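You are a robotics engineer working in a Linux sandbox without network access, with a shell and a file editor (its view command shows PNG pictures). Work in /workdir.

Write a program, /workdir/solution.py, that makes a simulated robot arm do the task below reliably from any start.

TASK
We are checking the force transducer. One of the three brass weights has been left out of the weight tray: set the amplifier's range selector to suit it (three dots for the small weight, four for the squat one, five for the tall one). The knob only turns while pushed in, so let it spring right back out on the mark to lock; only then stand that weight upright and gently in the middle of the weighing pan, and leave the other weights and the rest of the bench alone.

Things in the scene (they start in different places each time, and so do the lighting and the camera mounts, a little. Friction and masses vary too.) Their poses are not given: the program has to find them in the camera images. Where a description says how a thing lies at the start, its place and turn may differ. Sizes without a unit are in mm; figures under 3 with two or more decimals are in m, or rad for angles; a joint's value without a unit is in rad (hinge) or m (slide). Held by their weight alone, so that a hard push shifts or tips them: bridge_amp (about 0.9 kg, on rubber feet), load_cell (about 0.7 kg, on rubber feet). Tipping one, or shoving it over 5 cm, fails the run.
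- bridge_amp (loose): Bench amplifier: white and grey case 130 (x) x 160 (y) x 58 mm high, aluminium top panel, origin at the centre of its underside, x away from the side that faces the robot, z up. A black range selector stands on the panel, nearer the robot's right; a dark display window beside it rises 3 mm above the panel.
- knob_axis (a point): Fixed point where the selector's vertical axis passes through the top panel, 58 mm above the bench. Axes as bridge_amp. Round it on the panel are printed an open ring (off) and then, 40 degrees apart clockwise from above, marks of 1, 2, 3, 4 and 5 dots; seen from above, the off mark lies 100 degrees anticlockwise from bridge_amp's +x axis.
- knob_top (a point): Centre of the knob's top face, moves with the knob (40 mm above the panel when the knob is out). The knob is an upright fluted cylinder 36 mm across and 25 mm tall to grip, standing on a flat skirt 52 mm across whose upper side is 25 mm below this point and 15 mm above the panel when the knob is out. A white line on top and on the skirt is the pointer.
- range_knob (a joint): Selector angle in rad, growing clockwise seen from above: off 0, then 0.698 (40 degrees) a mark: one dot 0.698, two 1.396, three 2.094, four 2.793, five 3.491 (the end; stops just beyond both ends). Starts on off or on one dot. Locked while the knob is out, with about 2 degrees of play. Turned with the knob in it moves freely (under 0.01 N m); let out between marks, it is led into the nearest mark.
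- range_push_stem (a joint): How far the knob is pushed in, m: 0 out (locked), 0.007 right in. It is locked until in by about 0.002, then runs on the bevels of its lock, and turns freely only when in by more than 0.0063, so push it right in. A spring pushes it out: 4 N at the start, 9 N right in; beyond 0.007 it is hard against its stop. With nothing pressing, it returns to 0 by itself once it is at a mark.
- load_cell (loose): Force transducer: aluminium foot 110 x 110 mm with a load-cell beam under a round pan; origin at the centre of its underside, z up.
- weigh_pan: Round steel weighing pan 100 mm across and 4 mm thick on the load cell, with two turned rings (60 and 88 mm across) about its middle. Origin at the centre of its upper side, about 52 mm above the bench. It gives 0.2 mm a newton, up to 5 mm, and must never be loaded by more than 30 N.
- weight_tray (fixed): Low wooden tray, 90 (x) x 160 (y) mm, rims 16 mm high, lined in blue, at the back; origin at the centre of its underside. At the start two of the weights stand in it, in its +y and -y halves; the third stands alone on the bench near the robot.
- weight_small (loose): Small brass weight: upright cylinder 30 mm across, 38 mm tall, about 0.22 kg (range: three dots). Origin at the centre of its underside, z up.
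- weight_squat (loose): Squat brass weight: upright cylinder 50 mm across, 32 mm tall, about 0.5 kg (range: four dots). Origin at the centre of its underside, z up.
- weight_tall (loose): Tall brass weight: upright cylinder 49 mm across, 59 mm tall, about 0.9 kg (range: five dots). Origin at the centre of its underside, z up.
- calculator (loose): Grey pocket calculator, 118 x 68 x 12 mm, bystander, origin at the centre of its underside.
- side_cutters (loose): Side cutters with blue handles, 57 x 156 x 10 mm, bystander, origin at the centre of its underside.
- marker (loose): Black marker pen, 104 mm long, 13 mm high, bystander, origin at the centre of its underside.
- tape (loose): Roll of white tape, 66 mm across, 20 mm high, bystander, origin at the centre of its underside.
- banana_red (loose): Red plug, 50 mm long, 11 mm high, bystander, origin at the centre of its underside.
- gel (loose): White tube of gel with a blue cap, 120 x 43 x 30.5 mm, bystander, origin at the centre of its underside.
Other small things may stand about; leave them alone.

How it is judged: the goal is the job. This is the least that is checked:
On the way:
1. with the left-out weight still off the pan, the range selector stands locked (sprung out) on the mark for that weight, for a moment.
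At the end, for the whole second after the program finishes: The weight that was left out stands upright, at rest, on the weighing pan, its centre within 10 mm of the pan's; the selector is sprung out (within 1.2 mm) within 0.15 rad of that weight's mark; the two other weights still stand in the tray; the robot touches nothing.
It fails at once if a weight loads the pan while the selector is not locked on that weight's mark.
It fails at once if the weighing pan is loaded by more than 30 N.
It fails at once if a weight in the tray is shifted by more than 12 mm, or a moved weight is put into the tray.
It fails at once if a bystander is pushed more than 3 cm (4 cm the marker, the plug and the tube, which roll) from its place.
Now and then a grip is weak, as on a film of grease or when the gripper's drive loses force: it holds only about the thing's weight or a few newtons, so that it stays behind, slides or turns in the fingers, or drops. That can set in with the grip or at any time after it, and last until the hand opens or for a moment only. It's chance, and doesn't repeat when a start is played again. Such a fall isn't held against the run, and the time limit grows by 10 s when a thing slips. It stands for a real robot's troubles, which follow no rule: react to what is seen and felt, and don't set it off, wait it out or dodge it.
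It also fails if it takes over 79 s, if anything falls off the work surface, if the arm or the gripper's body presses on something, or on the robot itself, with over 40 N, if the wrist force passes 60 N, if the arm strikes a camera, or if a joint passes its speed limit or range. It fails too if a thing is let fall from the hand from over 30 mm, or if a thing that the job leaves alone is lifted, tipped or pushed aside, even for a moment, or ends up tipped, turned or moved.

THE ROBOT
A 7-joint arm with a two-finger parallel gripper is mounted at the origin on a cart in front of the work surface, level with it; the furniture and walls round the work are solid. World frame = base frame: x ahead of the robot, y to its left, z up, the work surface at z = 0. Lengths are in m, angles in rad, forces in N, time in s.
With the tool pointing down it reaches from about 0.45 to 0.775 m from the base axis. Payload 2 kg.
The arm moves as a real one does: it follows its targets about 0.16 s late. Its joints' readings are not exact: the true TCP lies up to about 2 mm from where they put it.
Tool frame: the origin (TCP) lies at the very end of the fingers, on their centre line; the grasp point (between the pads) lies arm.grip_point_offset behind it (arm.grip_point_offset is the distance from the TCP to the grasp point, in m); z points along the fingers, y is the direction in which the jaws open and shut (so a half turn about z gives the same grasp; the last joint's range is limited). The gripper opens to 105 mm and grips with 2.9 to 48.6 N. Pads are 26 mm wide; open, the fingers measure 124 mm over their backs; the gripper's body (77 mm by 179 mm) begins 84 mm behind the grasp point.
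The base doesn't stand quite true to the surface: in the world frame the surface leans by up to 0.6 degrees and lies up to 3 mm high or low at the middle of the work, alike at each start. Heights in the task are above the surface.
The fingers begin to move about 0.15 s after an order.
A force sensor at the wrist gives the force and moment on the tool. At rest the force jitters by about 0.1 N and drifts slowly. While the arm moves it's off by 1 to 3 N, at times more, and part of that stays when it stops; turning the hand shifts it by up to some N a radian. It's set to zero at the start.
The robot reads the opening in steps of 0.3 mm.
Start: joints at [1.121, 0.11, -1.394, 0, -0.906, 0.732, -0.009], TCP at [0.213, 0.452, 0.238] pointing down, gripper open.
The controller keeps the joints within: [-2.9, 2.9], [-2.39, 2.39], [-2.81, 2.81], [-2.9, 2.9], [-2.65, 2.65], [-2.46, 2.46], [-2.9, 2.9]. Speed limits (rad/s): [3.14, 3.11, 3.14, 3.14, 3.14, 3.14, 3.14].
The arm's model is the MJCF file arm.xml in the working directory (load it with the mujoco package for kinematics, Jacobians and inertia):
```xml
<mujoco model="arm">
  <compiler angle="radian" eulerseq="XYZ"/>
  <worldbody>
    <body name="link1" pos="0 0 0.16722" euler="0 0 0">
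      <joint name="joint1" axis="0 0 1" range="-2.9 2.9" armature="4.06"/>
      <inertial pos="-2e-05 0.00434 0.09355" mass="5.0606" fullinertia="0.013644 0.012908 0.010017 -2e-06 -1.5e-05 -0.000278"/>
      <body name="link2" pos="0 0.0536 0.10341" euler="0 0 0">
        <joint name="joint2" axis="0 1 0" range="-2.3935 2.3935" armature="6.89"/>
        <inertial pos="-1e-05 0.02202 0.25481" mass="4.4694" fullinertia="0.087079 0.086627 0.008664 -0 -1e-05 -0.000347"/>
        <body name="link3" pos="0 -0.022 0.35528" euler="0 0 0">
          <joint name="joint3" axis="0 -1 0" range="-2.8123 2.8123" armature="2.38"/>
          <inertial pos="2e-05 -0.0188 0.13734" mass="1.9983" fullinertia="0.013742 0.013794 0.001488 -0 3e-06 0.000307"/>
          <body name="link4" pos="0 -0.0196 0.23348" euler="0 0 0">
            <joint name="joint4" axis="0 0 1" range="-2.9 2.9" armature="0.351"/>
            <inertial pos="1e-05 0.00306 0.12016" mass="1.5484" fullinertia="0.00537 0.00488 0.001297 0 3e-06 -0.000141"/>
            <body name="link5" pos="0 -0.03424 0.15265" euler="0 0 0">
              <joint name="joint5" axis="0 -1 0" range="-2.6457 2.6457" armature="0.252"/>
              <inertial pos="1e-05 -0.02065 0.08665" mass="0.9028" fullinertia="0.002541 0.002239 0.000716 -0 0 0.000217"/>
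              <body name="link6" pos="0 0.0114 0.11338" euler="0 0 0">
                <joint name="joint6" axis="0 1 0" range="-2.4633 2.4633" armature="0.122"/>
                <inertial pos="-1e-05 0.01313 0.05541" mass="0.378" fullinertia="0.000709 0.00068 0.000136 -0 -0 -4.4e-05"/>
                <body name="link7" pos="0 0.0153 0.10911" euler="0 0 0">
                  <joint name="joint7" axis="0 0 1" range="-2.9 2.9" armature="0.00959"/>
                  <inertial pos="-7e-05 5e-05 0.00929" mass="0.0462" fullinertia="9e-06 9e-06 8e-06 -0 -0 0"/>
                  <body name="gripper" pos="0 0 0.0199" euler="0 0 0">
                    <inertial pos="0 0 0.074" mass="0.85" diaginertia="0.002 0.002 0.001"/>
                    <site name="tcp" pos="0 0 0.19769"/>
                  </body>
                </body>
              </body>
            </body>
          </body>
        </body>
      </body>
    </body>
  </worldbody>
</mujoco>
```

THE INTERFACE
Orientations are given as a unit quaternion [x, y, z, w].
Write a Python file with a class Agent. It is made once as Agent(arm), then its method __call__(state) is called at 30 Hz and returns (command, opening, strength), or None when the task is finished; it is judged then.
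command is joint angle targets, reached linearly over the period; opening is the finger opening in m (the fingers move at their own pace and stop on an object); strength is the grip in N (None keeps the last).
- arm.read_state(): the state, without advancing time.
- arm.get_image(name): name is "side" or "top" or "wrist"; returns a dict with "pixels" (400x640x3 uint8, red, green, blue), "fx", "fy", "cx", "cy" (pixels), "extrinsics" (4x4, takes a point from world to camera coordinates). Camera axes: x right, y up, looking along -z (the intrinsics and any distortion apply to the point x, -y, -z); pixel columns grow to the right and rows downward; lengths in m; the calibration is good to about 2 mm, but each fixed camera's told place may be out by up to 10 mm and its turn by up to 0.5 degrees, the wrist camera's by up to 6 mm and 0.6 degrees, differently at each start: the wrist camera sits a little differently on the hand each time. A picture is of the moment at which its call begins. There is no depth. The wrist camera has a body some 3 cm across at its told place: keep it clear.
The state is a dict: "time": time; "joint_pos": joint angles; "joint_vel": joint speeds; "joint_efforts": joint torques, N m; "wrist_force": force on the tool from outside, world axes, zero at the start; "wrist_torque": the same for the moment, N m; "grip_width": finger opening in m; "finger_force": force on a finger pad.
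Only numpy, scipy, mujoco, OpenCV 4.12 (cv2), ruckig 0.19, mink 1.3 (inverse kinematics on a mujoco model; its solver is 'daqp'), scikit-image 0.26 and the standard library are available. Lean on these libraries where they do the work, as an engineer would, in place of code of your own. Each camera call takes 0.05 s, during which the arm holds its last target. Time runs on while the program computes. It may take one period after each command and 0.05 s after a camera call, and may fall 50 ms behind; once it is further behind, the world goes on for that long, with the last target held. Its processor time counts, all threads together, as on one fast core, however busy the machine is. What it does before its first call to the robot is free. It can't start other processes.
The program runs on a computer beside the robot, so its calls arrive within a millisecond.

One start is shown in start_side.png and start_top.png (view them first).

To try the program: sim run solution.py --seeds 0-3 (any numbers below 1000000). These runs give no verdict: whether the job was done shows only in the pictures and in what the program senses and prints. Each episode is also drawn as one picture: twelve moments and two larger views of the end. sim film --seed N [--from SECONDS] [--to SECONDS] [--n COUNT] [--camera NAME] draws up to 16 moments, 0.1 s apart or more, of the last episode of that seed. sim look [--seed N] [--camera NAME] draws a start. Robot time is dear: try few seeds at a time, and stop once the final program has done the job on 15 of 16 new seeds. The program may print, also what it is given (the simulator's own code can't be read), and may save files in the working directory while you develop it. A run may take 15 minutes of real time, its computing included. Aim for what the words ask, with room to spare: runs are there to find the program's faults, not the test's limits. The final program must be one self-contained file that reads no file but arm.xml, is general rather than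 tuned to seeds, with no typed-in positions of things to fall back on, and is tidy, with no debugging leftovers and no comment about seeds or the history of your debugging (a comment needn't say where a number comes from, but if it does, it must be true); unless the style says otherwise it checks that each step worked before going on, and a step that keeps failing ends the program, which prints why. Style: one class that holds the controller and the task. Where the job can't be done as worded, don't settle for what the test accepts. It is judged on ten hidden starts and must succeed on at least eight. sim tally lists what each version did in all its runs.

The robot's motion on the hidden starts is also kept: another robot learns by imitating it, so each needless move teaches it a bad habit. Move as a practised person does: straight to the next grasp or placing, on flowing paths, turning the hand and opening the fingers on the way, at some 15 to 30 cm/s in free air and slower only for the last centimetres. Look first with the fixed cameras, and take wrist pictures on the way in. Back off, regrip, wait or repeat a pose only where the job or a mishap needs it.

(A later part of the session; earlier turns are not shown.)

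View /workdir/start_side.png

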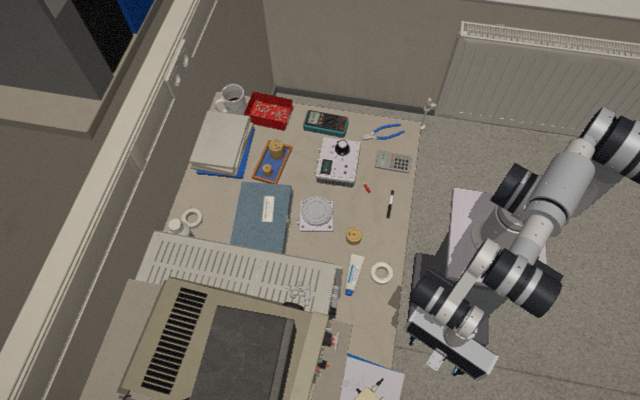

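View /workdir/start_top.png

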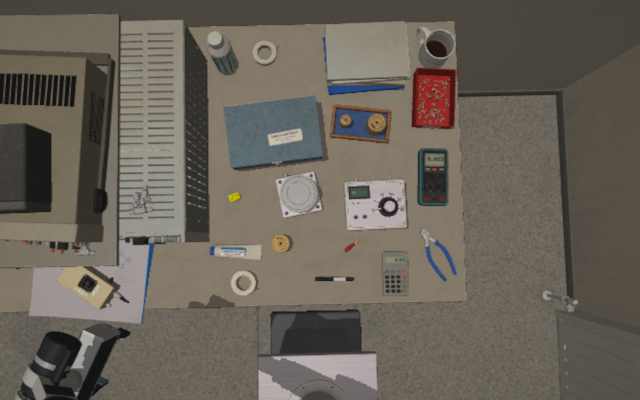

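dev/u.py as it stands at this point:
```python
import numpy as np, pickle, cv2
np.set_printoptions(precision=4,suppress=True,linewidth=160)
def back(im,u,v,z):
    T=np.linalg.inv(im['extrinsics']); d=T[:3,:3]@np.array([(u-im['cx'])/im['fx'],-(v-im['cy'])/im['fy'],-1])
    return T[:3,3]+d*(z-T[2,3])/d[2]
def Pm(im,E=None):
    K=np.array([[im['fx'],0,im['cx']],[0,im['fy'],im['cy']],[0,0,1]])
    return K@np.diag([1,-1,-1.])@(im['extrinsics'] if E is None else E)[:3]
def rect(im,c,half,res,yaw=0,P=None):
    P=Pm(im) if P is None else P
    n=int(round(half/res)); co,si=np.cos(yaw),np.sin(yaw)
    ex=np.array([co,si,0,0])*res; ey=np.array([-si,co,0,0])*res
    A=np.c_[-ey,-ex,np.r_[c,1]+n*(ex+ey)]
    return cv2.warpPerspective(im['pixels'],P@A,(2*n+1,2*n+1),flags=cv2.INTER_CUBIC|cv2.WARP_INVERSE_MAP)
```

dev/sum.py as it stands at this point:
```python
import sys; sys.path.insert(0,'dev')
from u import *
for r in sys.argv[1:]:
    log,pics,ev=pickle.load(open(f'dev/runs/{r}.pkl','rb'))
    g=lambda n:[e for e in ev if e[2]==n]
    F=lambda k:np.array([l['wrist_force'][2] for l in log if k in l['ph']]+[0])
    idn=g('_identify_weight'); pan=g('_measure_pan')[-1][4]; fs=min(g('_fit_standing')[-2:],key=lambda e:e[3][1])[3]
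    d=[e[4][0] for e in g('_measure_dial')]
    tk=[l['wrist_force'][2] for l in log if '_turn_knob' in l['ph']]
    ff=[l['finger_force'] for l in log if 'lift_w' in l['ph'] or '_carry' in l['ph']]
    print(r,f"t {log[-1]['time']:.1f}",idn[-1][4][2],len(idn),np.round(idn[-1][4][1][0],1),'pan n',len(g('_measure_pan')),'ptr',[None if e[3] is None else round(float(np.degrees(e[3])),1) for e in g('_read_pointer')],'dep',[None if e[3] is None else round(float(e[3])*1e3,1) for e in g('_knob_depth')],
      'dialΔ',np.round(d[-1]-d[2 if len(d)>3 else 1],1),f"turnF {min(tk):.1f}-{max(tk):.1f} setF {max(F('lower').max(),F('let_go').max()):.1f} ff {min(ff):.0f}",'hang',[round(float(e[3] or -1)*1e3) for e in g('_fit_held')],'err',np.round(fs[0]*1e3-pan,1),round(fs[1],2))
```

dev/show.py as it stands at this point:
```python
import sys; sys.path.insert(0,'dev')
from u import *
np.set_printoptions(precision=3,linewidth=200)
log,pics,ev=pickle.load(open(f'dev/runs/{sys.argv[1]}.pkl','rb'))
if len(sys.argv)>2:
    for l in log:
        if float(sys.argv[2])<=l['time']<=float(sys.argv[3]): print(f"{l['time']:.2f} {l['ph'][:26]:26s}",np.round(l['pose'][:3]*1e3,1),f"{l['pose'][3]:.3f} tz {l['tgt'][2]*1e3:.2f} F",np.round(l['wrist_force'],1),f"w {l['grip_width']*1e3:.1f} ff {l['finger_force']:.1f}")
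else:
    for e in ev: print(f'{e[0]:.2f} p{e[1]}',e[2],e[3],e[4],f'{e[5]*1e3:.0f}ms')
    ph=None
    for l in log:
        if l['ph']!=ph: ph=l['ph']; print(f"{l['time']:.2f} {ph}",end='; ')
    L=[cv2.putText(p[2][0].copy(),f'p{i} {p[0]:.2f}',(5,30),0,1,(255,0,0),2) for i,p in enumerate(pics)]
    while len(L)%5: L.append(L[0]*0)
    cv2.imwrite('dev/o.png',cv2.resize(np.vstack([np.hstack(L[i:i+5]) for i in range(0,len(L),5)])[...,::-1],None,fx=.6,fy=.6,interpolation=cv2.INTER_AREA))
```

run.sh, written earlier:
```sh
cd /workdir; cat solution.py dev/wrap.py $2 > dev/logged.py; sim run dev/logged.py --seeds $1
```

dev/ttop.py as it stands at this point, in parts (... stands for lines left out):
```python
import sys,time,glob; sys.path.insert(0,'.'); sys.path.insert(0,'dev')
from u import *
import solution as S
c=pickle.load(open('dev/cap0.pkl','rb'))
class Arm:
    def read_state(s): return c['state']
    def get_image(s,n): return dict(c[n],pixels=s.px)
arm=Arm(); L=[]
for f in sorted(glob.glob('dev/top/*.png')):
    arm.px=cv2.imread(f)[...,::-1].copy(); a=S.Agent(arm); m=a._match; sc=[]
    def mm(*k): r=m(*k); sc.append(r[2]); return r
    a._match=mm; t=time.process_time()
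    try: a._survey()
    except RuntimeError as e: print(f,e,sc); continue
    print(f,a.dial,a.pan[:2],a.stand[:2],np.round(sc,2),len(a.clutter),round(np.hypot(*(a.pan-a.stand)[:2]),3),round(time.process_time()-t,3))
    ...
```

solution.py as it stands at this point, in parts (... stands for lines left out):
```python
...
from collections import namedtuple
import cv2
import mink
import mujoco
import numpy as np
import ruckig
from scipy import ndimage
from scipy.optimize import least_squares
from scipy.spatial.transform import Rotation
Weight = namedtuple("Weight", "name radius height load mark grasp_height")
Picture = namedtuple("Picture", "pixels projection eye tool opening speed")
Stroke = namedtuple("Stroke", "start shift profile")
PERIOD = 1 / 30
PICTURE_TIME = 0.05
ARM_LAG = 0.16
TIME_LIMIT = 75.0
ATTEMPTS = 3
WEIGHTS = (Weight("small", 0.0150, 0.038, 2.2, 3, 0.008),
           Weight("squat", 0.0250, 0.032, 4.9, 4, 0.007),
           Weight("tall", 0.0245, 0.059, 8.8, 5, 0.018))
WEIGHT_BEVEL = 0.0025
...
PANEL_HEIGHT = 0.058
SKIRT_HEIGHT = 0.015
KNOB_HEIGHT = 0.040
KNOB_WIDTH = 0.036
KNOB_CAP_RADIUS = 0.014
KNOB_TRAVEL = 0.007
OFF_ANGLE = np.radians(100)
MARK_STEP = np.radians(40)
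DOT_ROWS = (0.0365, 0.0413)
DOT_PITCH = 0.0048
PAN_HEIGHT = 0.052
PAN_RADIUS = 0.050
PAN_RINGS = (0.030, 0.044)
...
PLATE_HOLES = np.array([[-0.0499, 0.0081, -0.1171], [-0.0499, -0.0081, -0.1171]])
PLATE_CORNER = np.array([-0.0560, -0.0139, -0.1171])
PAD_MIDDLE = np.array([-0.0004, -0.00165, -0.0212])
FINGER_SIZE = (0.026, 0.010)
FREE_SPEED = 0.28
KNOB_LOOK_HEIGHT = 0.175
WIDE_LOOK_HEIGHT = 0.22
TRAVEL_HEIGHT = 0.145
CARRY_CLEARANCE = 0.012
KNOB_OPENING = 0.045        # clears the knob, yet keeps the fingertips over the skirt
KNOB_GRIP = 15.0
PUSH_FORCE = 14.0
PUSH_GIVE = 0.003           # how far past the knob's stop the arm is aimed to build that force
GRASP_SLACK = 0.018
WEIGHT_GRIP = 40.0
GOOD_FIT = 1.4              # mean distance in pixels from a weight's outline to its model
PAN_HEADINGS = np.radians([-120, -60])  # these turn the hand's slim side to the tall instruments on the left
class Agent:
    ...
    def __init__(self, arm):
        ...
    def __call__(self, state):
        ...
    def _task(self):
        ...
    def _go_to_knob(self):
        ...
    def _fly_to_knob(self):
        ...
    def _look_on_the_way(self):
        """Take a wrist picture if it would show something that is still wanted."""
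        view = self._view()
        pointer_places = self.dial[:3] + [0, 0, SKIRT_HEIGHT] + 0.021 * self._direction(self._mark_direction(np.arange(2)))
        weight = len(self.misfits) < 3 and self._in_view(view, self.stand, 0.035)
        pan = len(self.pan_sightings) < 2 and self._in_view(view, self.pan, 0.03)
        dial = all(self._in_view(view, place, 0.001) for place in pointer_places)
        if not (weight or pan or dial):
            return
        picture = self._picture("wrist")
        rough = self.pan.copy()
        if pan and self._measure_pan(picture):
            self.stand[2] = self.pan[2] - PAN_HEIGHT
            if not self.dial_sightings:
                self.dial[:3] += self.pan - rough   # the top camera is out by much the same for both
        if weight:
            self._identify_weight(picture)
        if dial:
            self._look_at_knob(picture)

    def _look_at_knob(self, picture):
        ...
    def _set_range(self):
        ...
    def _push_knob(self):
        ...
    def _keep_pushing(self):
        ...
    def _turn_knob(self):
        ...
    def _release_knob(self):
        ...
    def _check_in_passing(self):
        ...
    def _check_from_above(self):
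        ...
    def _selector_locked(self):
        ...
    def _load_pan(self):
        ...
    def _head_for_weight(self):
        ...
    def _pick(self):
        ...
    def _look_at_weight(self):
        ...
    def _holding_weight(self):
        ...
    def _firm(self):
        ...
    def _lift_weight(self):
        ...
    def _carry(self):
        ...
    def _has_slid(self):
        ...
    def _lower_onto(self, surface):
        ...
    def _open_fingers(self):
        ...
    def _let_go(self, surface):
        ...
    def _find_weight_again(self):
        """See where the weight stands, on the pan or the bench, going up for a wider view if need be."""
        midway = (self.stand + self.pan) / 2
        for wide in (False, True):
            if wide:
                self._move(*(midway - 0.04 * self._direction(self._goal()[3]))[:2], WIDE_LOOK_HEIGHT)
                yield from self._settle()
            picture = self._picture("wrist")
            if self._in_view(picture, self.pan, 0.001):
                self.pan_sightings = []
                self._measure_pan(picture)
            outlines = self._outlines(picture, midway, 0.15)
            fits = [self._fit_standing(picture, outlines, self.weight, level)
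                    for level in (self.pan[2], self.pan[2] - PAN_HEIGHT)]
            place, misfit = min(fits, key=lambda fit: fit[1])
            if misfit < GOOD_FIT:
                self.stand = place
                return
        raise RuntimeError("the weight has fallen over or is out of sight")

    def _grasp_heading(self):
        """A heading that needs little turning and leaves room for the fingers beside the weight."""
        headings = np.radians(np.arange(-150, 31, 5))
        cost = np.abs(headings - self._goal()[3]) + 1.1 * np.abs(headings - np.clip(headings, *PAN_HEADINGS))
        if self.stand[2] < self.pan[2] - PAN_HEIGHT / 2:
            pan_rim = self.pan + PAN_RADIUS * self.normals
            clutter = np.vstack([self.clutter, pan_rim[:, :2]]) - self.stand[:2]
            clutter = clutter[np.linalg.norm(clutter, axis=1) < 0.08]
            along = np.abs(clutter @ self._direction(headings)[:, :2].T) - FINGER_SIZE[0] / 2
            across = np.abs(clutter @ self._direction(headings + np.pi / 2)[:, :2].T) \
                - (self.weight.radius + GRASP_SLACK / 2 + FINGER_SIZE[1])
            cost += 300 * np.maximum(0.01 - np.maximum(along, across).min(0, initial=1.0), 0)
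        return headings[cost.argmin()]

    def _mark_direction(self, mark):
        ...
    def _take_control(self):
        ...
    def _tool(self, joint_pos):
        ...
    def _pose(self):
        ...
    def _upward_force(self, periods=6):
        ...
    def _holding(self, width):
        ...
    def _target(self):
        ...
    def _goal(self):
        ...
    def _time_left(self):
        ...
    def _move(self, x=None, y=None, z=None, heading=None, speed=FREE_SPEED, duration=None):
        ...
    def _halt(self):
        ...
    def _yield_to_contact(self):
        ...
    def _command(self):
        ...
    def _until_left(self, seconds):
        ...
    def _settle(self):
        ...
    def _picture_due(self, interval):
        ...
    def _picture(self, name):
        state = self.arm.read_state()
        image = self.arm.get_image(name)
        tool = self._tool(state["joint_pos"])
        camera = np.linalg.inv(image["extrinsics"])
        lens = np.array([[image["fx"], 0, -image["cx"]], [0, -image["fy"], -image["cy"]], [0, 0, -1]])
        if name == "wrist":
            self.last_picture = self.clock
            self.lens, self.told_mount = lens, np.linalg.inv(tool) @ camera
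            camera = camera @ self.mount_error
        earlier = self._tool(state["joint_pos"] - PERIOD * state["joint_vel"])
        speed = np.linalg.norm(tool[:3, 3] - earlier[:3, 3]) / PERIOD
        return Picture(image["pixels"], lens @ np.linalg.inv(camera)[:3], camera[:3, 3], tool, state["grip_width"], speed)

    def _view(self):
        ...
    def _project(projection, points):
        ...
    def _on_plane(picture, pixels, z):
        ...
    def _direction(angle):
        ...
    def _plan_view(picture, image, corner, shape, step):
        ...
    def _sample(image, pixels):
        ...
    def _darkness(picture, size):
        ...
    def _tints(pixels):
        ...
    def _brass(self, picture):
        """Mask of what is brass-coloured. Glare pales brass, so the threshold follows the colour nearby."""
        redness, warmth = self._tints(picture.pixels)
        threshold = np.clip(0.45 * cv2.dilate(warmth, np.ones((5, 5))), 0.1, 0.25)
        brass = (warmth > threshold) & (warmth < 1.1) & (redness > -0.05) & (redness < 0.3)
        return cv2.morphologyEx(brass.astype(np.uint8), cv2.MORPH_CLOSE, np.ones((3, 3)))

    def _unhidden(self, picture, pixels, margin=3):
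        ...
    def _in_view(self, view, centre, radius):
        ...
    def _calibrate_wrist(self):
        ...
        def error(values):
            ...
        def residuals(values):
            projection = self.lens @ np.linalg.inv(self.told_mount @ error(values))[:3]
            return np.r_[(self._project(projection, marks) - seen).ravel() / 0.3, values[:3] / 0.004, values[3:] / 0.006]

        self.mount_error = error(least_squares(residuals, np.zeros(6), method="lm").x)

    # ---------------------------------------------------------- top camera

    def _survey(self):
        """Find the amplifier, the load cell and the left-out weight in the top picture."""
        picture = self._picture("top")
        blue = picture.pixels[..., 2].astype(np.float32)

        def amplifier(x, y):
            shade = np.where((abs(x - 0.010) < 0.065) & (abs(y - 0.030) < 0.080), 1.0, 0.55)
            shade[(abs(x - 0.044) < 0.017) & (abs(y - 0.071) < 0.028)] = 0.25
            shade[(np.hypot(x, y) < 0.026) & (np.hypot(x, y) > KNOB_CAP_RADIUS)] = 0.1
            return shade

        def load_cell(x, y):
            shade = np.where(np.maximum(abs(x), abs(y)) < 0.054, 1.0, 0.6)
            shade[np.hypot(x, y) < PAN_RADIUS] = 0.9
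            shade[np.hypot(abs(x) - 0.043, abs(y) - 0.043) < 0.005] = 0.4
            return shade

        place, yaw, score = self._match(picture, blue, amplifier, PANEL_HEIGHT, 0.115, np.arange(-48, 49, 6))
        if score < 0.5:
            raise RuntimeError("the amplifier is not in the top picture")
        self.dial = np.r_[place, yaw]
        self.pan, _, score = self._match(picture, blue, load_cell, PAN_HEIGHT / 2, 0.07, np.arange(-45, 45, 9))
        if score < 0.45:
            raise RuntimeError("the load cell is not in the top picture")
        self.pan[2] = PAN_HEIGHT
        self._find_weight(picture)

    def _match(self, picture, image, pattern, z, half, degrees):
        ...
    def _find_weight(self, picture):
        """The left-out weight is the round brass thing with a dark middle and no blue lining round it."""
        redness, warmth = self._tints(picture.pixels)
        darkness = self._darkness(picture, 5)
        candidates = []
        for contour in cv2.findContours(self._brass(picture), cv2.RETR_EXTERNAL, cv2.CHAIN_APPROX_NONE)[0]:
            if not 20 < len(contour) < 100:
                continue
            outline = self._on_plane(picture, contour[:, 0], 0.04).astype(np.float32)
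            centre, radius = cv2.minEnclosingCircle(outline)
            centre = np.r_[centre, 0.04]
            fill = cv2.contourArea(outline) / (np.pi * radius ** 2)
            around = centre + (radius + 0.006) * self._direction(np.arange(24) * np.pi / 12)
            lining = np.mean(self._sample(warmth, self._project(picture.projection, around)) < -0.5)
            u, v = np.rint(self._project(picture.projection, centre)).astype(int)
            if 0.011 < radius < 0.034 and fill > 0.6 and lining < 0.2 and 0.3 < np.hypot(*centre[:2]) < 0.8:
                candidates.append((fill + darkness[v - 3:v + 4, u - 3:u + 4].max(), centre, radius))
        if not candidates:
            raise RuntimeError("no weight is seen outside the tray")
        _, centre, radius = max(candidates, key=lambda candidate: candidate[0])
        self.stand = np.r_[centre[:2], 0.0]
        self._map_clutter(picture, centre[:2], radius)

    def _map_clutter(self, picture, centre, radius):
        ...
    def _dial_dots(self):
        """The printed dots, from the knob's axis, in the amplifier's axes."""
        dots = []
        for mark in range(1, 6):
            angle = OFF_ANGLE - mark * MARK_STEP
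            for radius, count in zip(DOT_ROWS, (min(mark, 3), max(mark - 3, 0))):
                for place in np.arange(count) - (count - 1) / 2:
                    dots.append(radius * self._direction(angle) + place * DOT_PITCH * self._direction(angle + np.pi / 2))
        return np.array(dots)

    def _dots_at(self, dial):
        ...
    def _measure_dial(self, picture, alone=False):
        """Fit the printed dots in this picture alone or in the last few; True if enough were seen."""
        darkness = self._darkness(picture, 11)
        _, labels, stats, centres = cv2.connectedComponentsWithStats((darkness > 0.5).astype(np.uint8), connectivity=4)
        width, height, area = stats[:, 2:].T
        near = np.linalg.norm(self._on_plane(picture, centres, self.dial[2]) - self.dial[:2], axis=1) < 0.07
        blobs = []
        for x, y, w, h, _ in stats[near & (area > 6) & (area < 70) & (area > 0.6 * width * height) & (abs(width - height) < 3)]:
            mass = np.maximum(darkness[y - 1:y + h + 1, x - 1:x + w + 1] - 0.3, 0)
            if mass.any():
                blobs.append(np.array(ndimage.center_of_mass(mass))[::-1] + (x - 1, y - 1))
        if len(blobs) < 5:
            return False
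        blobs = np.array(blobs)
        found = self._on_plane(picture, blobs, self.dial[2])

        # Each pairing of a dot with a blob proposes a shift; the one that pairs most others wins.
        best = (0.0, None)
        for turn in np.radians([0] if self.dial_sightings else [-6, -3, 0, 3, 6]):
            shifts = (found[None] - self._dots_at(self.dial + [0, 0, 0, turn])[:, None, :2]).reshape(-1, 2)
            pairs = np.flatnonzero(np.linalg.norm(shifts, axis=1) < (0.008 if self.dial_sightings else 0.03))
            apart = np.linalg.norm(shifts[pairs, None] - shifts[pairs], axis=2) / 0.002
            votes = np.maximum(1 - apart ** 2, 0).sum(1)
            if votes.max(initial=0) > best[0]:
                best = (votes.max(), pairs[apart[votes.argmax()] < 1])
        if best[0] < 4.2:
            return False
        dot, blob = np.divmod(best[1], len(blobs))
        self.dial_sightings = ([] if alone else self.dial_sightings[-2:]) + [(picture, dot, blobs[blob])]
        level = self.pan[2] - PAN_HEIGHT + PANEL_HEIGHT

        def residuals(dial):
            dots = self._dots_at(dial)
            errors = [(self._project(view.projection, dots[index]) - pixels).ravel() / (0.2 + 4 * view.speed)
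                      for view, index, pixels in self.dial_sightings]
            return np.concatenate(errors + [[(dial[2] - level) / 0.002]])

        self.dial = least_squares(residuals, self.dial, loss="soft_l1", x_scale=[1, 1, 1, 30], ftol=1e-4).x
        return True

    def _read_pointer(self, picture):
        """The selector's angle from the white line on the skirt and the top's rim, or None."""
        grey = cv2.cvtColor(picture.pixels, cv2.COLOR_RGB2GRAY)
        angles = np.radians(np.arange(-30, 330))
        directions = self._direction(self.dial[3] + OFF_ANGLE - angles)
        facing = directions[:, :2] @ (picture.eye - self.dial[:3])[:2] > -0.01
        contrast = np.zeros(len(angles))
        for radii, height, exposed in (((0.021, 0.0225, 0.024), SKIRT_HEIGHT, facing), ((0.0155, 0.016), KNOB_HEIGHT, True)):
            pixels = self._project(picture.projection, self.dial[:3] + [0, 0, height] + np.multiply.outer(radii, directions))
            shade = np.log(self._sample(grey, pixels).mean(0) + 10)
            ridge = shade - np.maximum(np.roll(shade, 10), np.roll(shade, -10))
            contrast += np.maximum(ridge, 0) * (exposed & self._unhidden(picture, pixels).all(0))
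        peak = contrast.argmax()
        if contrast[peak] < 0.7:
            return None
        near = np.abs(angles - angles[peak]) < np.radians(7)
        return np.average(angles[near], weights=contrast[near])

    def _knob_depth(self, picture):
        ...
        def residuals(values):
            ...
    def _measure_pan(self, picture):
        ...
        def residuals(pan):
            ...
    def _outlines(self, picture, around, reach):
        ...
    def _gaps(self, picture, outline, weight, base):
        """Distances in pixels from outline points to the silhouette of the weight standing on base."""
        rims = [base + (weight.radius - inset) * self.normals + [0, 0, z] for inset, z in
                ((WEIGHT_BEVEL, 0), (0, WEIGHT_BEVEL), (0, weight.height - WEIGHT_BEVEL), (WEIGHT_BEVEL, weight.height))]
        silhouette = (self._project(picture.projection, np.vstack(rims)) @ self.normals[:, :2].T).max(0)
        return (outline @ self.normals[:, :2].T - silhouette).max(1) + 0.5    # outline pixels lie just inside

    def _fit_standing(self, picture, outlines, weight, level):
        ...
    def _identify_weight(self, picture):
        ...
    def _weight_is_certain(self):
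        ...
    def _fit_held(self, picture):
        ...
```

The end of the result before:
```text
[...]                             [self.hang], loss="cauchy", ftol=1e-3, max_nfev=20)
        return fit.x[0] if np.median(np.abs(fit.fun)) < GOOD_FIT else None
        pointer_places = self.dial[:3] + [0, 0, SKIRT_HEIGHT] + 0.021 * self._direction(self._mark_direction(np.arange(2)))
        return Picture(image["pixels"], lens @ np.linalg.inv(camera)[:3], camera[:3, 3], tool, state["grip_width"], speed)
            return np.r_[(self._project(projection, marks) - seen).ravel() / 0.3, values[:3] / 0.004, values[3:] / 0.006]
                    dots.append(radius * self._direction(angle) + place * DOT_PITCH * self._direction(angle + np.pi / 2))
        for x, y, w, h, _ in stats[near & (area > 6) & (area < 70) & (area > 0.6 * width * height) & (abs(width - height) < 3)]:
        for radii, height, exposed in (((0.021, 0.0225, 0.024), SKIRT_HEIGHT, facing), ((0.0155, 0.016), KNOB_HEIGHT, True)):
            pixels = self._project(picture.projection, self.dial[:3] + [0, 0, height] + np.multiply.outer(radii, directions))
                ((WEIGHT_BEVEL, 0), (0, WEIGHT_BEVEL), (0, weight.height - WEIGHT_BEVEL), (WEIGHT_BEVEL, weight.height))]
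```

```bash
cd /workdir; python - <<'E'
s=open('solution.py').read()
def R(a,b):
    global s
    assert a in s,a
    s=s.replace(a,b)
R('''        pointer_places = self.dial[:3] + [0, 0, SKIRT_HEIGHT] + 0.021 * self._direction(self._mark_direction(np.arange(2)))
''','''        skirt = self.dial[:3] + [0, 0, SKIRT_HEIGHT]
        pointer_places = skirt + 0.021 * self._direction(self._mark_direction(np.arange(2)))
''')
R('''        return Picture(image["pixels"], lens @ np.linalg.inv(camera)[:3], camera[:3, 3], tool, state["grip_width"], speed)''','''        projection = lens @ np.linalg.inv(camera)[:3]
        return Picture(image["pixels"], projection, camera[:3, 3], tool, state["grip_width"], speed)''')
R('''            return np.r_[(self._project(projection, marks) - seen).ravel() / 0.3, values[:3] / 0.004, values[3:] / 0.006]''','''            errors = (self._project(projection, marks) - seen).ravel()
            return np.r_[errors / 0.3, values[:3] / 0.004, values[3:] / 0.006]''')
R('''            angle = OFF_ANGLE - mark * MARK_STEP
''','''            outward, sideways = self._direction(OFF_ANGLE - mark * MARK_STEP + np.array([0, np.pi / 2]))
''')
R("radius * self._direction(angle) + place * DOT_PITCH * self._direction(angle + np.pi / 2)","radius * outward + place * DOT_PITCH * sideways")
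R('''        blobs = []
        for x, y, w, h, _ in stats[near & (area > 6) & (area < 70) & (area > 0.6 * width * height) & (abs(width - height) < 3)]:''','''        dot_like = (area > 6) & (area < 70) & (area > 0.6 * width * height) & (abs(width - height) < 3)
        blobs = []
        for x, y, w, h, _ in stats[near & dot_like]:''')
R("_, labels, stats, centres = cv2.connectedComponentsWithStats((darkness > 0.5)","_, _, stats, centres = cv2.connectedComponentsWithStats((darkness > 0.5)")
R('''        for radii, height, exposed in (((0.021, 0.0225, 0.024), SKIRT_HEIGHT, facing), ((0.0155, 0.016), KNOB_HEIGHT, True)):
            pixels = self._project(picture.projection, self.dial[:3] + [0, 0, height] + np.multiply.outer(radii, directions))''','''        for radii, height, exposed in (((0.021, 0.0225, 0.024), SKIRT_HEIGHT, facing),
                                       ((0.0155, 0.016), KNOB_HEIGHT, True)):
            points = self.dial[:3] + [0, 0, height] + np.multiply.outer(radii, directions)
            pixels = self._project(picture.projection, points)''')
R('''        rims = [base + (weight.radius - inset) * self.normals + [0, 0, z] for inset, z in
                ((WEIGHT_BEVEL, 0), (0, WEIGHT_BEVEL), (0, weight.height - WEIGHT_BEVEL), (WEIGHT_BEVEL, weight.height))]''','''        bevel, height = WEIGHT_BEVEL, weight.height
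        rims = [base + (weight.radius - inset) * self.normals + [0, 0, z]
                for inset, z in ((bevel, 0), (0, bevel), (0, height - bevel), (bevel, height))]''')
R("np.arange(-150, 31, 5)","np.arange(-140, 31, 5)")
R('''            if 0.011 < radius < 0.034 and fill > 0.6 and lining < 0.2 and 0.3 < np.hypot(*centre[:2]) < 0.8:
                candidates.append((fill + darkness[v - 3:v + 4, u - 3:u + 4].max(), centre, radius))''','''            distance = np.hypot(*centre[:2])
            if 0.011 < radius < 0.034 and fill > 0.6 and lining < 0.2 and 0.3 < distance < 0.8:
                candidates.append((fill + darkness[v - 3:v + 4, u - 3:u + 4].max() - 2 * distance, centre, radius))''')
R('"""The left-out weight is the round brass thing with a dark middle and no blue lining round it."""','"""The left-out weight: round, brass, dark in the middle, near the robot and not on the blue lining."""')
R("        redness, warmth = self._tints(picture.pixels)\n        darkness","        _, warmth = self._tints(picture.pixels)\n        darkness")
R('''            outlines = self._outlines(picture, midway, 0.15)''','''            outlines = self._outlines(picture, midway, 0.15)''')
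open('solution.py','w').write(s)
E
awk 'length>120' solution.py
cat > dev/cand.py <<'E'
import sys,glob; sys.path.insert(0,'.'); sys.path.insert(0,'dev')
from u import *
src=open('solution.py').read().replace("            distance = np.hypot(*centre[:2])\n","            distance = np.hypot(*centre[:2]); LOG.append((round(distance,2),round(radius*1e3),round(fill,2),round(float(lining),2),round(float(darkness[v-3:v+4,u-3:u+4].max(initial=0)),2)))\n")
G={'LOG':[]}; exec(src,G); c=pickle.load(open('dev/cap0.pkl','rb'))
class Arm:
    def read_state(s): return c['state']
    def get_image(s,n): return dict(c[n],pixels=s.px)
arm=Arm()
for f in sorted(glob.glob('dev/top/*.png')):
    arm.px=cv2.imread(f)[...,::-1].copy(); a=G['Agent'](arm); G['LOG'].clear(); a._find_weight(a._picture('top'))
    print(f[8:],[tuple(map(float,x)) for x in G['LOG'] if .3<x[0]<.8 and x[2]>.45 and 9<x[1]<38])
E
python dev/cand.py; sed -n 345,470p solution.py
```

```text
10.png [(0.46, 25.0, 0.88, 0.0, 0.56), (0.79, 17.0, 0.73, 1.0, 0.6)]
11.png [(0.44, 25.0, 0.9, 0.0, 0.7)]
12.png [(0.45, 15.0, 0.85, 0.0, 0.67), (0.76, 25.0, 0.86, 1.0, 0.53)]
13.png [(0.47, 25.0, 0.89, 0.0, 0.47)]
14.png [(0.49, 16.0, 0.82, 0.0, 0.7)]
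15.png [(0.47, 25.0, 0.91, 0.0, 0.6)]
16.png [(0.5, 15.0, 0.81, 0.0, 0.57), (0.78, 25.0, 0.86, 0.88, 0.56)]
17.png [(0.48, 15.0, 0.84, 0.0, 0.56)]
18.png [(0.45, 24.0, 0.9, 0.0, 0.68), (0.79, 17.0, 0.72, 1.0, 0.55)]
19.png [(0.45, 24.0, 0.88, 0.0, 0.6), (0.79, 17.0, 0.72, 1.0, 0.64)]
20.png [(0.46, 25.0, 0.89, 0.0, 0.73), (0.78, 17.0, 0.75, 1.0, 0.62)]
21.png [(0.45, 16.0, 0.81, 0.0, 0.49)]
22.png [(0.43, 25.0, 0.89, 0.0, 0.68), (0.76, 17.0, 0.74, 1.0, 0.58), (0.77, 34.0, 0.48, 0.5, 0.56)]
23.png [(0.47, 24.0, 0.9, 0.0, 0.51)]
24.png [(0.47, 25.0, 0.9, 0.0, 0.7)]
25.png [(0.45, 24.0, 0.9, 0.0, 0.47)]
26.png [(0.5, 15.0, 0.84, 0.0, 0.61)]
27.png [(0.48, 24.0, 0.89, 0.0, 0.7)]
28.png [(0.45, 25.0, 0.89, 0.0, 0.71), (0.79, 17.0, 0.69, 1.0, 0.51)]
29.png [(0.44, 25.0, 0.9, 0.0, 0.68), (0.75, 16.0, 0.75, 1.0, 0.53)]
3.png [(0.46, 15.0, 0.83, 0.0, 0.52), (0.77, 26.0, 0.87, 1.0, 0.56)]
30.png [(0.47, 24.0, 0.9, 0.0, 0.48)]
31.png [(0.51, 15.0, 0.82, 0.0, 0.68)]
32.png [(0.45, 25.0, 0.9, 0.0, 0.53), (0.78, 17.0, 0.75, 1.0, 0.52)]
33.png [(0.44, 25.0, 0.89, 0.0, 0.57), (0.76, 17.0, 0.69, 1.0, 0.56)]
34.png [(0.46, 25.0, 0.89, 0.0, 0.51)]
35.png [(0.45, 25.0, 0.89, 0.0, 0.58)]
36.png [(0.43, 15.0, 0.81, 0.0, 0.59)]
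37.png [(0.45, 25.0, 0.9, 0.0, 0.6)]
38.png [(0.45, 25.0, 0.9, 0.0, 0.55)]
39.png [(0.48, 24.0, 0.9, 0.0, 0.57)]
4.png [(0.45, 26.0, 0.88, 0.0, 0.69), (0.78, 17.0, 0.74, 1.0, 0.54)]
40.png [(0.45, 15.0, 0.81, 0.0, 0.68)]
5.png [(0.47, 25.0, 0.88, 0.0, 0.58), (0.78, 17.0, 0.76, 1.0, 0.45)]
6.png [(0.47, 15.0, 0.86, 0.0, 0.42)]
7.png [(0.52, 15.0, 0.85, 0.0, 0.6)]
8.png [(0.47, 25.0, 0.9, 0.0, 0.73), (0.78, 17.0, 0.73, 1.0, 0.73)]
9.png [(0.48, 25.0, 0.89, 0.0, 0.72)]
            yield from self._open_fingers()
        return False

    def _look_at_weight(self):
        """Correct the aim from a picture taken just above the weight."""
        picture = self._picture("wrist")
        outlines = self._outlines(picture, self.stand + [0, 0, 0.02], 0.04)
        place, misfit = self._fit_standing(picture, outlines, self.weight, self.stand[2])
        if misfit < GOOD_FIT:
            if not self.weight_touched:
                # Pictures taken in flight trail behind, by the same for the pan as for the weight.
                self.pan[:2] += place[:2] - self.stand[:2]
            self.stand = place
            self._move(*place[:2], duration=0.3)
        elif any(self._fit_standing(picture, outlines, other, self.stand[2])[1] < GOOD_FIT / 2 for other in WEIGHTS):
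            raise RuntimeError("from close by, this is not the weight that the range was set for")

    def _holding_weight(self):
        return self._holding(2 * self.weight.radius)

    def _firm(self):
        return self.state["finger_force"] > 0.6 * WEIGHT_GRIP

    def _lift_weight(self):
        """Lift the weight; True once it hangs well in the fingers, high enough to go on."""
        self._move(z=self.pan[2] + CARRY_CLEARANCE + self.hang, speed=0.16)
        self.last_picture = self.clock + ARM_LAG
        while self._holding_weight() and self._firm():
            if self._picture_due(0.25) and self._has_slid():
                break
            felt = self._upward_force(3) - self.unloaded < -0.6 * self.weight.load
            off_ground = self._pose()[2] - self.hang > self.stand[2] + 0.004
            high = self._target()[2] - self.hang > self.pan[2] - 0.012
            if off_ground and high and (felt or self._time_left() <= 0):
                return True
            yield
        self._halt()
        deadline = self.clock + 2 * ARM_LAG
        while self.clock < deadline and self._holding_weight():
            yield
        if self._holding_weight():
            self._has_slid()
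        return False

    def _carry(self):
        """Bring the weight over the pan, rising by as much as it slides down in the fingers."""
        self._move(*self.pan[:2], heading=np.clip(self._goal()[3], *PAN_HEADINGS), speed=0.22)
        while self._time_left() > 0.2 and self._holding_weight():
            if self._picture_due(0.25) and self._has_slid():
                self._move(z=self.pan[2] + CARRY_CLEARANCE + self.hang)
            yield

    def _has_slid(self):
        """Look at the held weight; True if it hangs lower than it did."""
        hang = self._fit_held(self._picture("wrist"))
        if hang is None or hang - self.hang_error < self.hang + 0.003:
            return False
        self.hang = hang - self.hang_error
        return True

    def _lower_onto(self, surface):
        """Lower the weight until the surface is felt to bear it, or it is out of the fingers."""
        if not self._holding_weight():
            self._halt()
            return
        loaded = self._upward_force()
        self._move(z=min(surface + self.hang + 0.003, self._goal()[2]), speed=0.03)
        creeping = False
        while self._holding_weight() and (not creeping or self._time_left() > 0):
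            if not creeping and self._time_left() < 0.1:
                creeping, loaded = True, self._upward_force()
                self._move(z=surface + self.weight.grasp_height - 0.005, speed=0.01)
            if self._upward_force(1) - loaded > max(1.8 if creeping else 4.0, 0.5 * self.weight.load):
                break
            yield
        self._yield_to_contact()

    def _open_fingers(self):
        width = 2 * self.weight.radius
        self.opening = width + GRASP_SLACK
        deadline = self.clock + 1.5
        while self.state["grip_width"] < width + 0.003:
            if self.clock > deadline:
                raise RuntimeError("the fingers do not open")
            yield

    def _let_go(self, surface):
        """Open the hand and rise clear of a weight that stands on the surface."""
        if self._holding_weight():
            yield from self._open_fingers()
        self.opening = 2 * self.weight.radius + GRASP_SLACK
        self._move(z=surface + self.weight.height + 0.06, speed=0.2)
        yield from self._settle()

    def _find_weight_again(self):
        """See where the weight stands, on the pan or the bench, going up for a wider view if need be."""
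        midway = (self.stand + self.pan) / 2
        for wide in (False, True):
            if wide:
                self._move(*(midway - 0.04 * self._direction(self._goal()[3]))[:2], WIDE_LOOK_HEIGHT)
                yield from self._settle()
            picture = self._picture("wrist")
            if self._in_view(picture, self.pan, 0.001):
                self.pan_sightings = []
                self._measure_pan(picture)
            outlines = self._outlines(picture, midway, 0.15)
            fits = [self._fit_standing(picture, outlines, self.weight, level)
                    for level in (self.pan[2], self.pan[2] - PAN_HEIGHT)]
            place, misfit = min(fits, key=lambda fit: fit[1])
            if misfit < GOOD_FIT:
                self.stand = place
                return
        raise RuntimeError("the weight has fallen over or is out of sight")

    def _grasp_heading(self):
        """A heading that needs little turning and leaves room for the fingers beside the weight."""
        headings = np.radians(np.arange(-140, 31, 5))
        cost = np.abs(headings - self._goal()[3]) + 1.1 * np.abs(headings - np.clip(headings, *PAN_HEADINGS))
        if self.stand[2] < self.pan[2] - PAN_HEIGHT / 2:
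            pan_rim = self.pan + PAN_RADIUS * self.normals
            clutter = np.vstack([self.clutter, pan_rim[:, :2]]) - self.stand[:2]
            clutter = clutter[np.linalg.norm(clutter, axis=1) < 0.08]
            along = np.abs(clutter @ self._direction(headings)[:, :2].T) - FINGER_SIZE[0] / 2
            across = np.abs(clutter @ self._direction(headings + np.pi / 2)[:, :2].T) \
                - (self.weight.radius + GRASP_SLACK / 2 + FINGER_SIZE[1])
            cost += 300 * np.maximum(0.01 - np.maximum(along, across).min(0, initial=1.0), 0)
```

```bash
cd /workdir; sed -i 's/^        self.last_picture = self.clock + ARM_LAG$/        self.last_picture = self.clock + ARM_LAG    # nothing new can be seen until the arm has moved/' solution.py; sim run solution.py --seeds 100-107 | tee dev/f1.txt
```

```text
seed 100: ran (14.4 s)
  peaks (forces smoothed over 0.04 s; joint_speed as a share of its limit): {'wrist_N': 15.44, 'joint_speed': 0.63}
  printed:
    Done: the small weight stands on the pan, with the selector on 3 dots.
seed 101: ran (14.87 s)
  peaks (forces smoothed over 0.04 s; joint_speed as a share of its limit): {'wrist_N': 17.27, 'joint_speed': 0.64}
  printed:
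    Done: the squat weight stands on the pan, with the selector on 4 dots.
seed 102: ran (15.03 s)
  peaks (forces smoothed over 0.04 s; joint_speed as a share of its limit): {'wrist_N': 16.87, 'joint_speed': 0.64}
  printed:
    Done: the tall weight stands on the pan, with the selector on 5 dots.
seed 103: ran (15.33 s)
  peaks (forces smoothed over 0.04 s; joint_speed as a share of its limit): {'wrist_N': 19.15, 'joint_speed': 0.64}
  printed:
    Done: the tall weight stands on the pan, with the selector on 5 dots.
seed 104: ran (14.17 s)
  peaks (forces smoothed over 0.04 s; joint_speed as a share of its limit): {'wrist_N': 19.25, 'joint_speed': 0.64}
  printed:
    Done: the small weight stands on the pan, with the selector on 3 dots.
seed 105: ran (14.15 s)
  peaks (forces smoothed over 0.04 s; joint_speed as a share of its limit): {'wrist_N': 28.6, 'joint_speed': 0.64}
  printed:
    Done: the squat weight stands on the pan, with the selector on 4 dots.
seed 106: ran (7.73 s)
  peaks (forces smoothed over 0.04 s; joint_speed as a share of its limit): {'wrist_N': 0.97, 'joint_speed': 0.31}
  printed:
    Stopped: the wrist camera cannot make out the weight and the pan
seed 107: ran (14.83 s)
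  peaks (forces smoothed over 0.04 s; joint_speed as a share of its limit): {'wrist_N': 15.94, 'joint_speed': 0.64}
  printed:
    Done: the tall weight stands on the pan, with the selector on 5 dots.
seed 100 drawn, picture: /workdir/pics/film_39_100.png
seed 101 drawn, picture: /workdir/pics/film_39_101.png
seed 102 drawn, picture: /workdir/pics/film_39_102.png
seed 103 drawn, picture: /workdir/pics/film_39_103.png
seed 104 drawn, picture: /workdir/pics/film_39_104.png
seed 105 drawn, picture: /workdir/pics/film_39_105.png
seed 106 drawn, picture: /workdir/pics/film_39_106.png
seed 107 drawn, picture: /workdir/pics/film_39_107.png
8 run
```

```bash
cd /workdir; sh dev/run.sh 105 | grep -v drawn; sh dev/run.sh 106 | grep -v drawn; python dev/sum.py 28; python - <<'E'
import pickle,numpy as np
log,_,_=pickle.load(open('dev/runs/28.pkl','rb'))
l=max(log,key=lambda l:np.linalg.norm(l['wrist_force'])); print(l['time'],l['ph'],l['wrist_force'])
E
python dev/show.py 29
```

View /workdir/dev/o.png

View /workdir/pics/film_39_105.png

```text
seed 105: ran (14.15 s)
  peaks (forces smoothed over 0.04 s; joint_speed as a share of its limit): {'wrist_N': 28.6, 'joint_speed': 0.64}
  printed:
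    Done: the squat weight stands on the pan, with the selector on 4 dots.
    log 28 t 12.8
1 run
seed 106: ran (7.73 s)
  peaks (forces smoothed over 0.04 s; joint_speed as a share of its limit): {'wrist_N': 0.97, 'joint_speed': 0.31}
  printed:
    Stopped: the wrist camera cannot make out the weight and the pan
    log 29 t 6.3833
1 run
28 t 12.8 squat 3 [12.7  0.4  2.8] pan n 3 ptr [21.3, 22.3, 22.4, 158.6] dep [0.3] dialΔ [-0.4  1.   0.3  0.4] turnF 20.5-24.5 setF 1.9 ff 40 hang [6, 7, 6, 6, 6] err [0.9 0.8 0. ] 0.58
5.7667 _set_range/_turn_knob [-5.36308518  8.55323191 24.53591242]
0.00 p0 _survey None (array([ 0.604, -0.21 ,  0.058,  0.105]), array([0.721, 0.072, 0.052]), array([0.474, 0.094, 0.   ])) 230ms
0.00 p1 _calibrate_wrist None [-1.818 -0.945 -1.156] 53ms
1.80 p2 _identify_weight None (array([477.065, 100.087,   0.   ]), array([[ 0.33 ,  9.223, 10.88 ]]), 'small') 32ms
2.05 p3 _identify_weight None (array([476.791, 100.408,   0.   ]), array([[0.299, 9.089, 9.941]]), 'small') 40ms
2.30 p4 _identify_weight None (array([476.513, 101.213,   0.   ]), array([[ 0.212, 10.371, 11.288]]), 'small') 71ms
3.12 p5 _measure_dial True (array([ 604.871, -205.25 ,   58.817,   42.709]), [7]) 20ms
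3.12 p5 _read_pointer 0.6675515583268368  0ms
4.83 p6 _measure_pan False [721.  72.  52.] 16ms
6.38 p7 _identify_weight None (array([476.328, 100.762,   0.   ]), array([[ 0.264,  9.707, 10.606]]), 'small') 36ms
0.00 _go_to_knob/_fly_to_knob; 3.20 _go_to_knob/_settle; 6.38 ;
```

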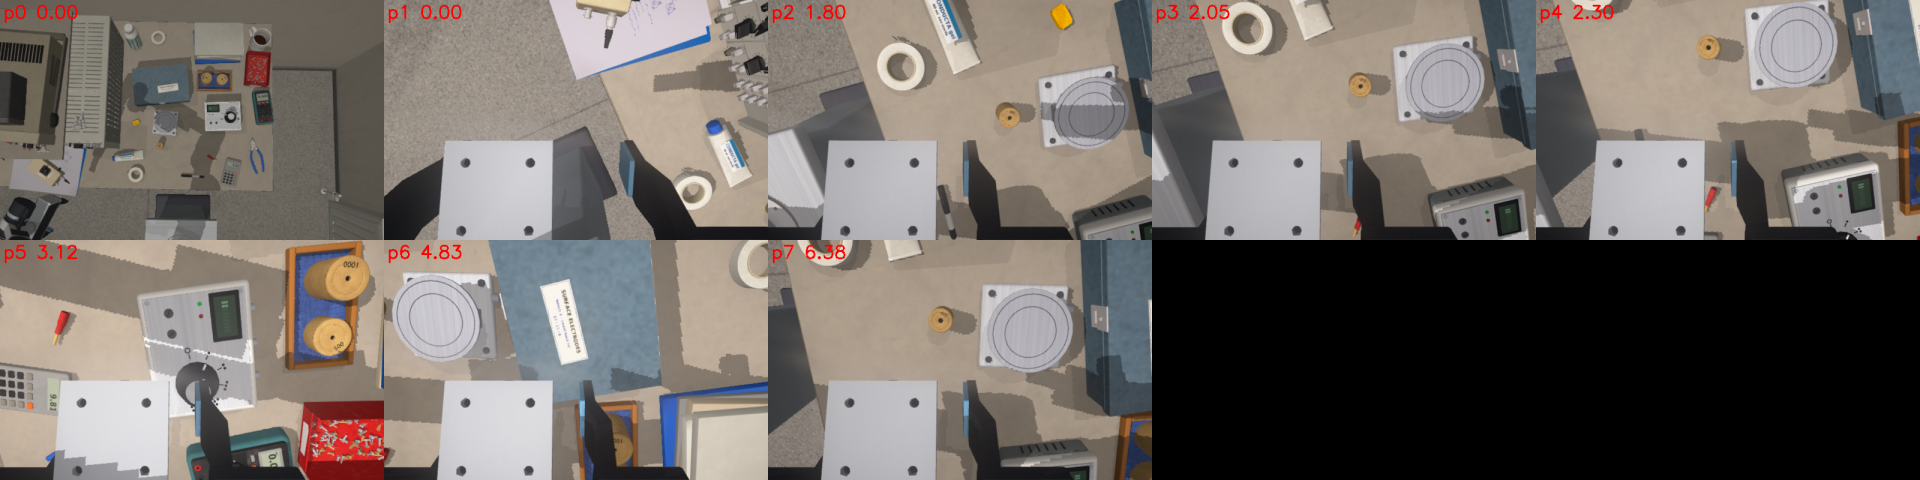

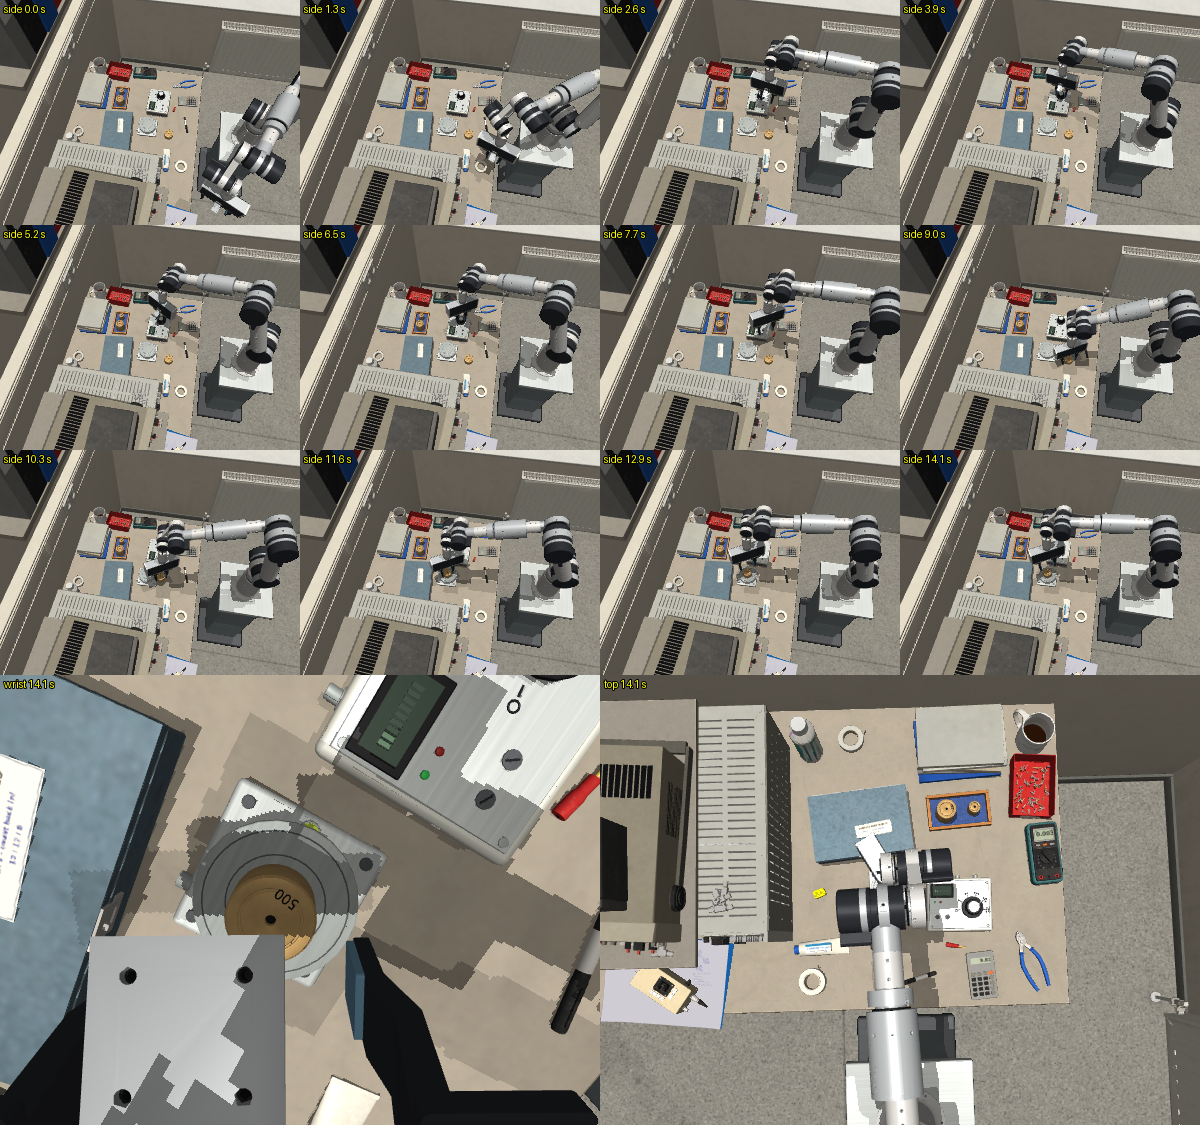

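```bash
cd /workdir; python dev/show.py 28 | head -16; python dev/show.py 28 4.2 4.9; (for s in 106 $(seq 200 329); do f=$(sim look --seed $s --camera top | sed 's/picture: //'); mv $f dev/top/$s.png; done); ls dev/top | wc -l; grep -n "def _survey" -A 30 solution.py
```

```text
0.00 p0 _survey None (array([ 0.532, -0.169,  0.06 ,  0.   ]), array([0.586, 0.048, 0.052]), array([0.459, 0.075, 0.   ])) 129ms
0.00 p1 _calibrate_wrist None [-4.933 -1.652 -0.356] 47ms
1.87 p2 _identify_weight None (array([449.86,  57.14,   0.  ]), array([[6.955, 0.309, 0.776]]), 'squat') 74ms
2.12 p3 _measure_pan True [579.93   29.157  54.265] 24ms
2.12 p3 _identify_weight None (array([449.783,  57.603,   2.265]), array([[11.458,  0.486,  2.957]]), 'squat') 32ms
2.37 p4 _measure_pan True [579.806  29.176  54.351] 36ms
2.37 p4 _identify_weight None (array([449.596,  58.257,   2.351]), array([[12.693,  0.442,  2.775]]), 'squat') 73ms
2.85 p5 _measure_dial True (array([ 529.614, -166.355,   60.567,  -11.912]), [6]) 28ms
2.85 p5 _read_pointer 0.37088788086406094  4ms
3.17 p6 _measure_dial True (array([ 529.141, -165.198,   61.417,  -13.555]), [6, 10]) 24ms
3.17 p6 _read_pointer 0.38874734281705436  0ms
3.48 p7 _measure_dial True (array([ 529.125, -165.205,   61.226,  -13.603]), [6, 10, 9]) 20ms
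3.48 p7 _read_pointer 0.3911121325360837  0ms
6.87 p7 _grasp_heading -1.0471975511965976  0ms
7.17 p8 _measure_dial True (array([ 528.772, -164.22 ,   61.547,  -13.16 ]), [14]) 28ms
7.17 p8 _read_pointer 2.7685151436675275  4ms
4.20 _set_range/_push_knob      [ 529.4 -165.8   73.7] 1.396 tz 69.49 F [-1.1 -0.3  0.1] w 45.0 ff 0.0
4.23 _set_range/_push_knob      [ 529.3 -165.8   73. ] 1.395 tz 68.83 F [-1.2  0.1 -0.1] w 45.0 ff 0.0
4.27 _set_range/_push_knob      [ 529.3 -165.8   72.3] 1.395 tz 68.16 F [-0.9  0.2  0.1] w 45.0 ff 0.0
4.30 _set_range/_push_knob      [ 529.2 -165.7   71.5] 1.395 tz 67.49 F [-1.2  0.2  0.3] w 45.0 ff 0.0
4.33 _set_range/_push_knob      [ 529.2 -165.7   70.8] 1.395 tz 66.86 F [-1.2  0.   1.6] w 45.0 ff 0.8
4.37 _set_range/_push_knob      [ 529.2 -165.8   70.3] 1.395 tz 66.40 F [-1.8 -0.5  6.2] w 45.0 ff 3.1
4.40 _set_range/_push_knob      [ 529.2 -165.8   69.9] 1.395 tz 66.24 F [-2.2 -0.5  6.9] w 45.0 ff 3.5
4.43 _set_range/_push_knob      [ 529.2 -165.8   69.5] 1.395 tz 66.23 F [-2.7 -0.4  7.7] w 45.0 ff 3.8
4.47 _set_range/_push_knob      [ 529.2 -165.8   69.1] 1.395 tz 66.09 F [-2.9 -0.5  7.9] w 45.0 ff 4.0
4.50 _set_range/_push_knob      [ 529.2 -165.8   68.7] 1.395 tz 65.96 F [-2.9 -0.6  8.2] w 45.0 ff 4.1
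4.53 _set_range/_push_knob      [ 529.1 -165.7   68.3] 1.395 tz 65.84 F [-3.5 -0.4  8.9] w 44.3 ff 4.4
4.57 _set_range/_push_knob      [ 529.1 -165.7   68.3] 1.395 tz 65.84 F [-3.8  0.4 17. ] w 41.2 ff 8.4
4.60 _set_range/_turn_knob      [ 528.9 -165.7   68.3] 1.395 tz 65.87 F [-8.7  1.6 21.7] w 37.0 ff 10.7
4.63 _set_range/_turn_knob      [ 529.1 -165.7   68.3] 1.395 tz 65.87 F [-4.9  0.9 20.6] w 35.6 ff 30.1
4.67 _set_range/_turn_knob      [ 529.1 -165.7   68.3] 1.395 tz 65.87 F [-5.   1.  20.5] w 35.6 ff 30.1
4.70 _set_range/_turn_knob      [ 529.1 -165.7   68.3] 1.395 tz 65.87 F [-5.1  0.9 20.5] w 35.6 ff 30.1
4.73 _set_range/_turn_knob      [ 529.1 -165.7   68.3] 1.394 tz 65.87 F [-5.   0.8 20.6] w 35.6 ff 30.1
4.77 _set_range/_turn_knob      [ 529.1 -165.7   68.3] 1.393 tz 65.87 F [-5.   0.9 20.6] w 35.6 ff 30.1
4.80 _set_range/_turn_knob      [ 529.1 -165.7   68.3] 1.389 tz 65.87 F [-5.2  1.  20.7] w 35.6 ff 30.1
4.83 _set_range/_turn_knob      [ 529.1 -165.7   68.3] 1.382 tz 65.87 F [-5.2  1.1 20.5] w 35.6 ff 30.2
4.87 _set_range/_turn_knob      [ 529.1 -165.7   68.3] 1.372 tz 65.87 F [-5.3  1.  20.5] w 35.6 ff 30.2
4.90 _set_range/_turn_knob      [ 529.1 -165.7   68.3] 1.358 tz 65.87 F [-5.5  1.  20.6] w 35.6 ff 30.2
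169
697:    def _survey(self):
698-        """Find the amplifier, the load cell and the left-out weight in the top picture."""
699-        picture = self._picture("top")
700-        blue = picture.pixels[..., 2].astype(np.float32)
701-
702-        def amplifier(x, y):
703-            shade = np.where((abs(x - 0.010) < 0.065) & (abs(y - 0.030) < 0.080), 1.0, 0.55)
704-            shade[(abs(x - 0.044) < 0.017) & (abs(y - 0.071) < 0.028)] = 0.25
705-            shade[(np.hypot(x, y) < 0.026) & (np.hypot(x, y) > KNOB_CAP_RADIUS)] = 0.1
706-            return shade
707-
708-        def load_cell(x, y):
709-            shade = np.where(np.maximum(abs(x), abs(y)) < 0.054, 1.0, 0.6)
710-            shade[np.hypot(x, y) < PAN_RADIUS] = 0.9
711-            shade[np.hypot(abs(x) - 0.043, abs(y) - 0.043) < 0.005] = 0.4
712-            return shade
713-
714-        place, yaw, score = self._match(picture, blue, amplifier, PANEL_HEIGHT, 0.115, np.arange(-48, 49, 6))
715-        if score < 0.5:
716-            raise RuntimeError("the amplifier is not in the top picture")
717-        self.dial = np.r_[place, yaw]
718-        self.pan, _, score = self._match(picture, blue, load_cell, PAN_HEIGHT / 2, 0.07, np.arange(-45, 45, 9))
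719-        if score < 0.45:
720-            raise RuntimeError("the load cell is not in the top picture")
721-        self.pan[2] = PAN_HEIGHT
722-        self._find_weight(picture)
723-
724-    def _match(self, picture, image, pattern, z, half, degrees):
725-        """Best place, turn and score of a drawn pattern within the arm's reach on the bench."""
726-        step, corner = 0.003, np.array([0.28, -0.42, z])
727-        plan = self._plan_view(picture, image, corner, (185, 260), step)
```

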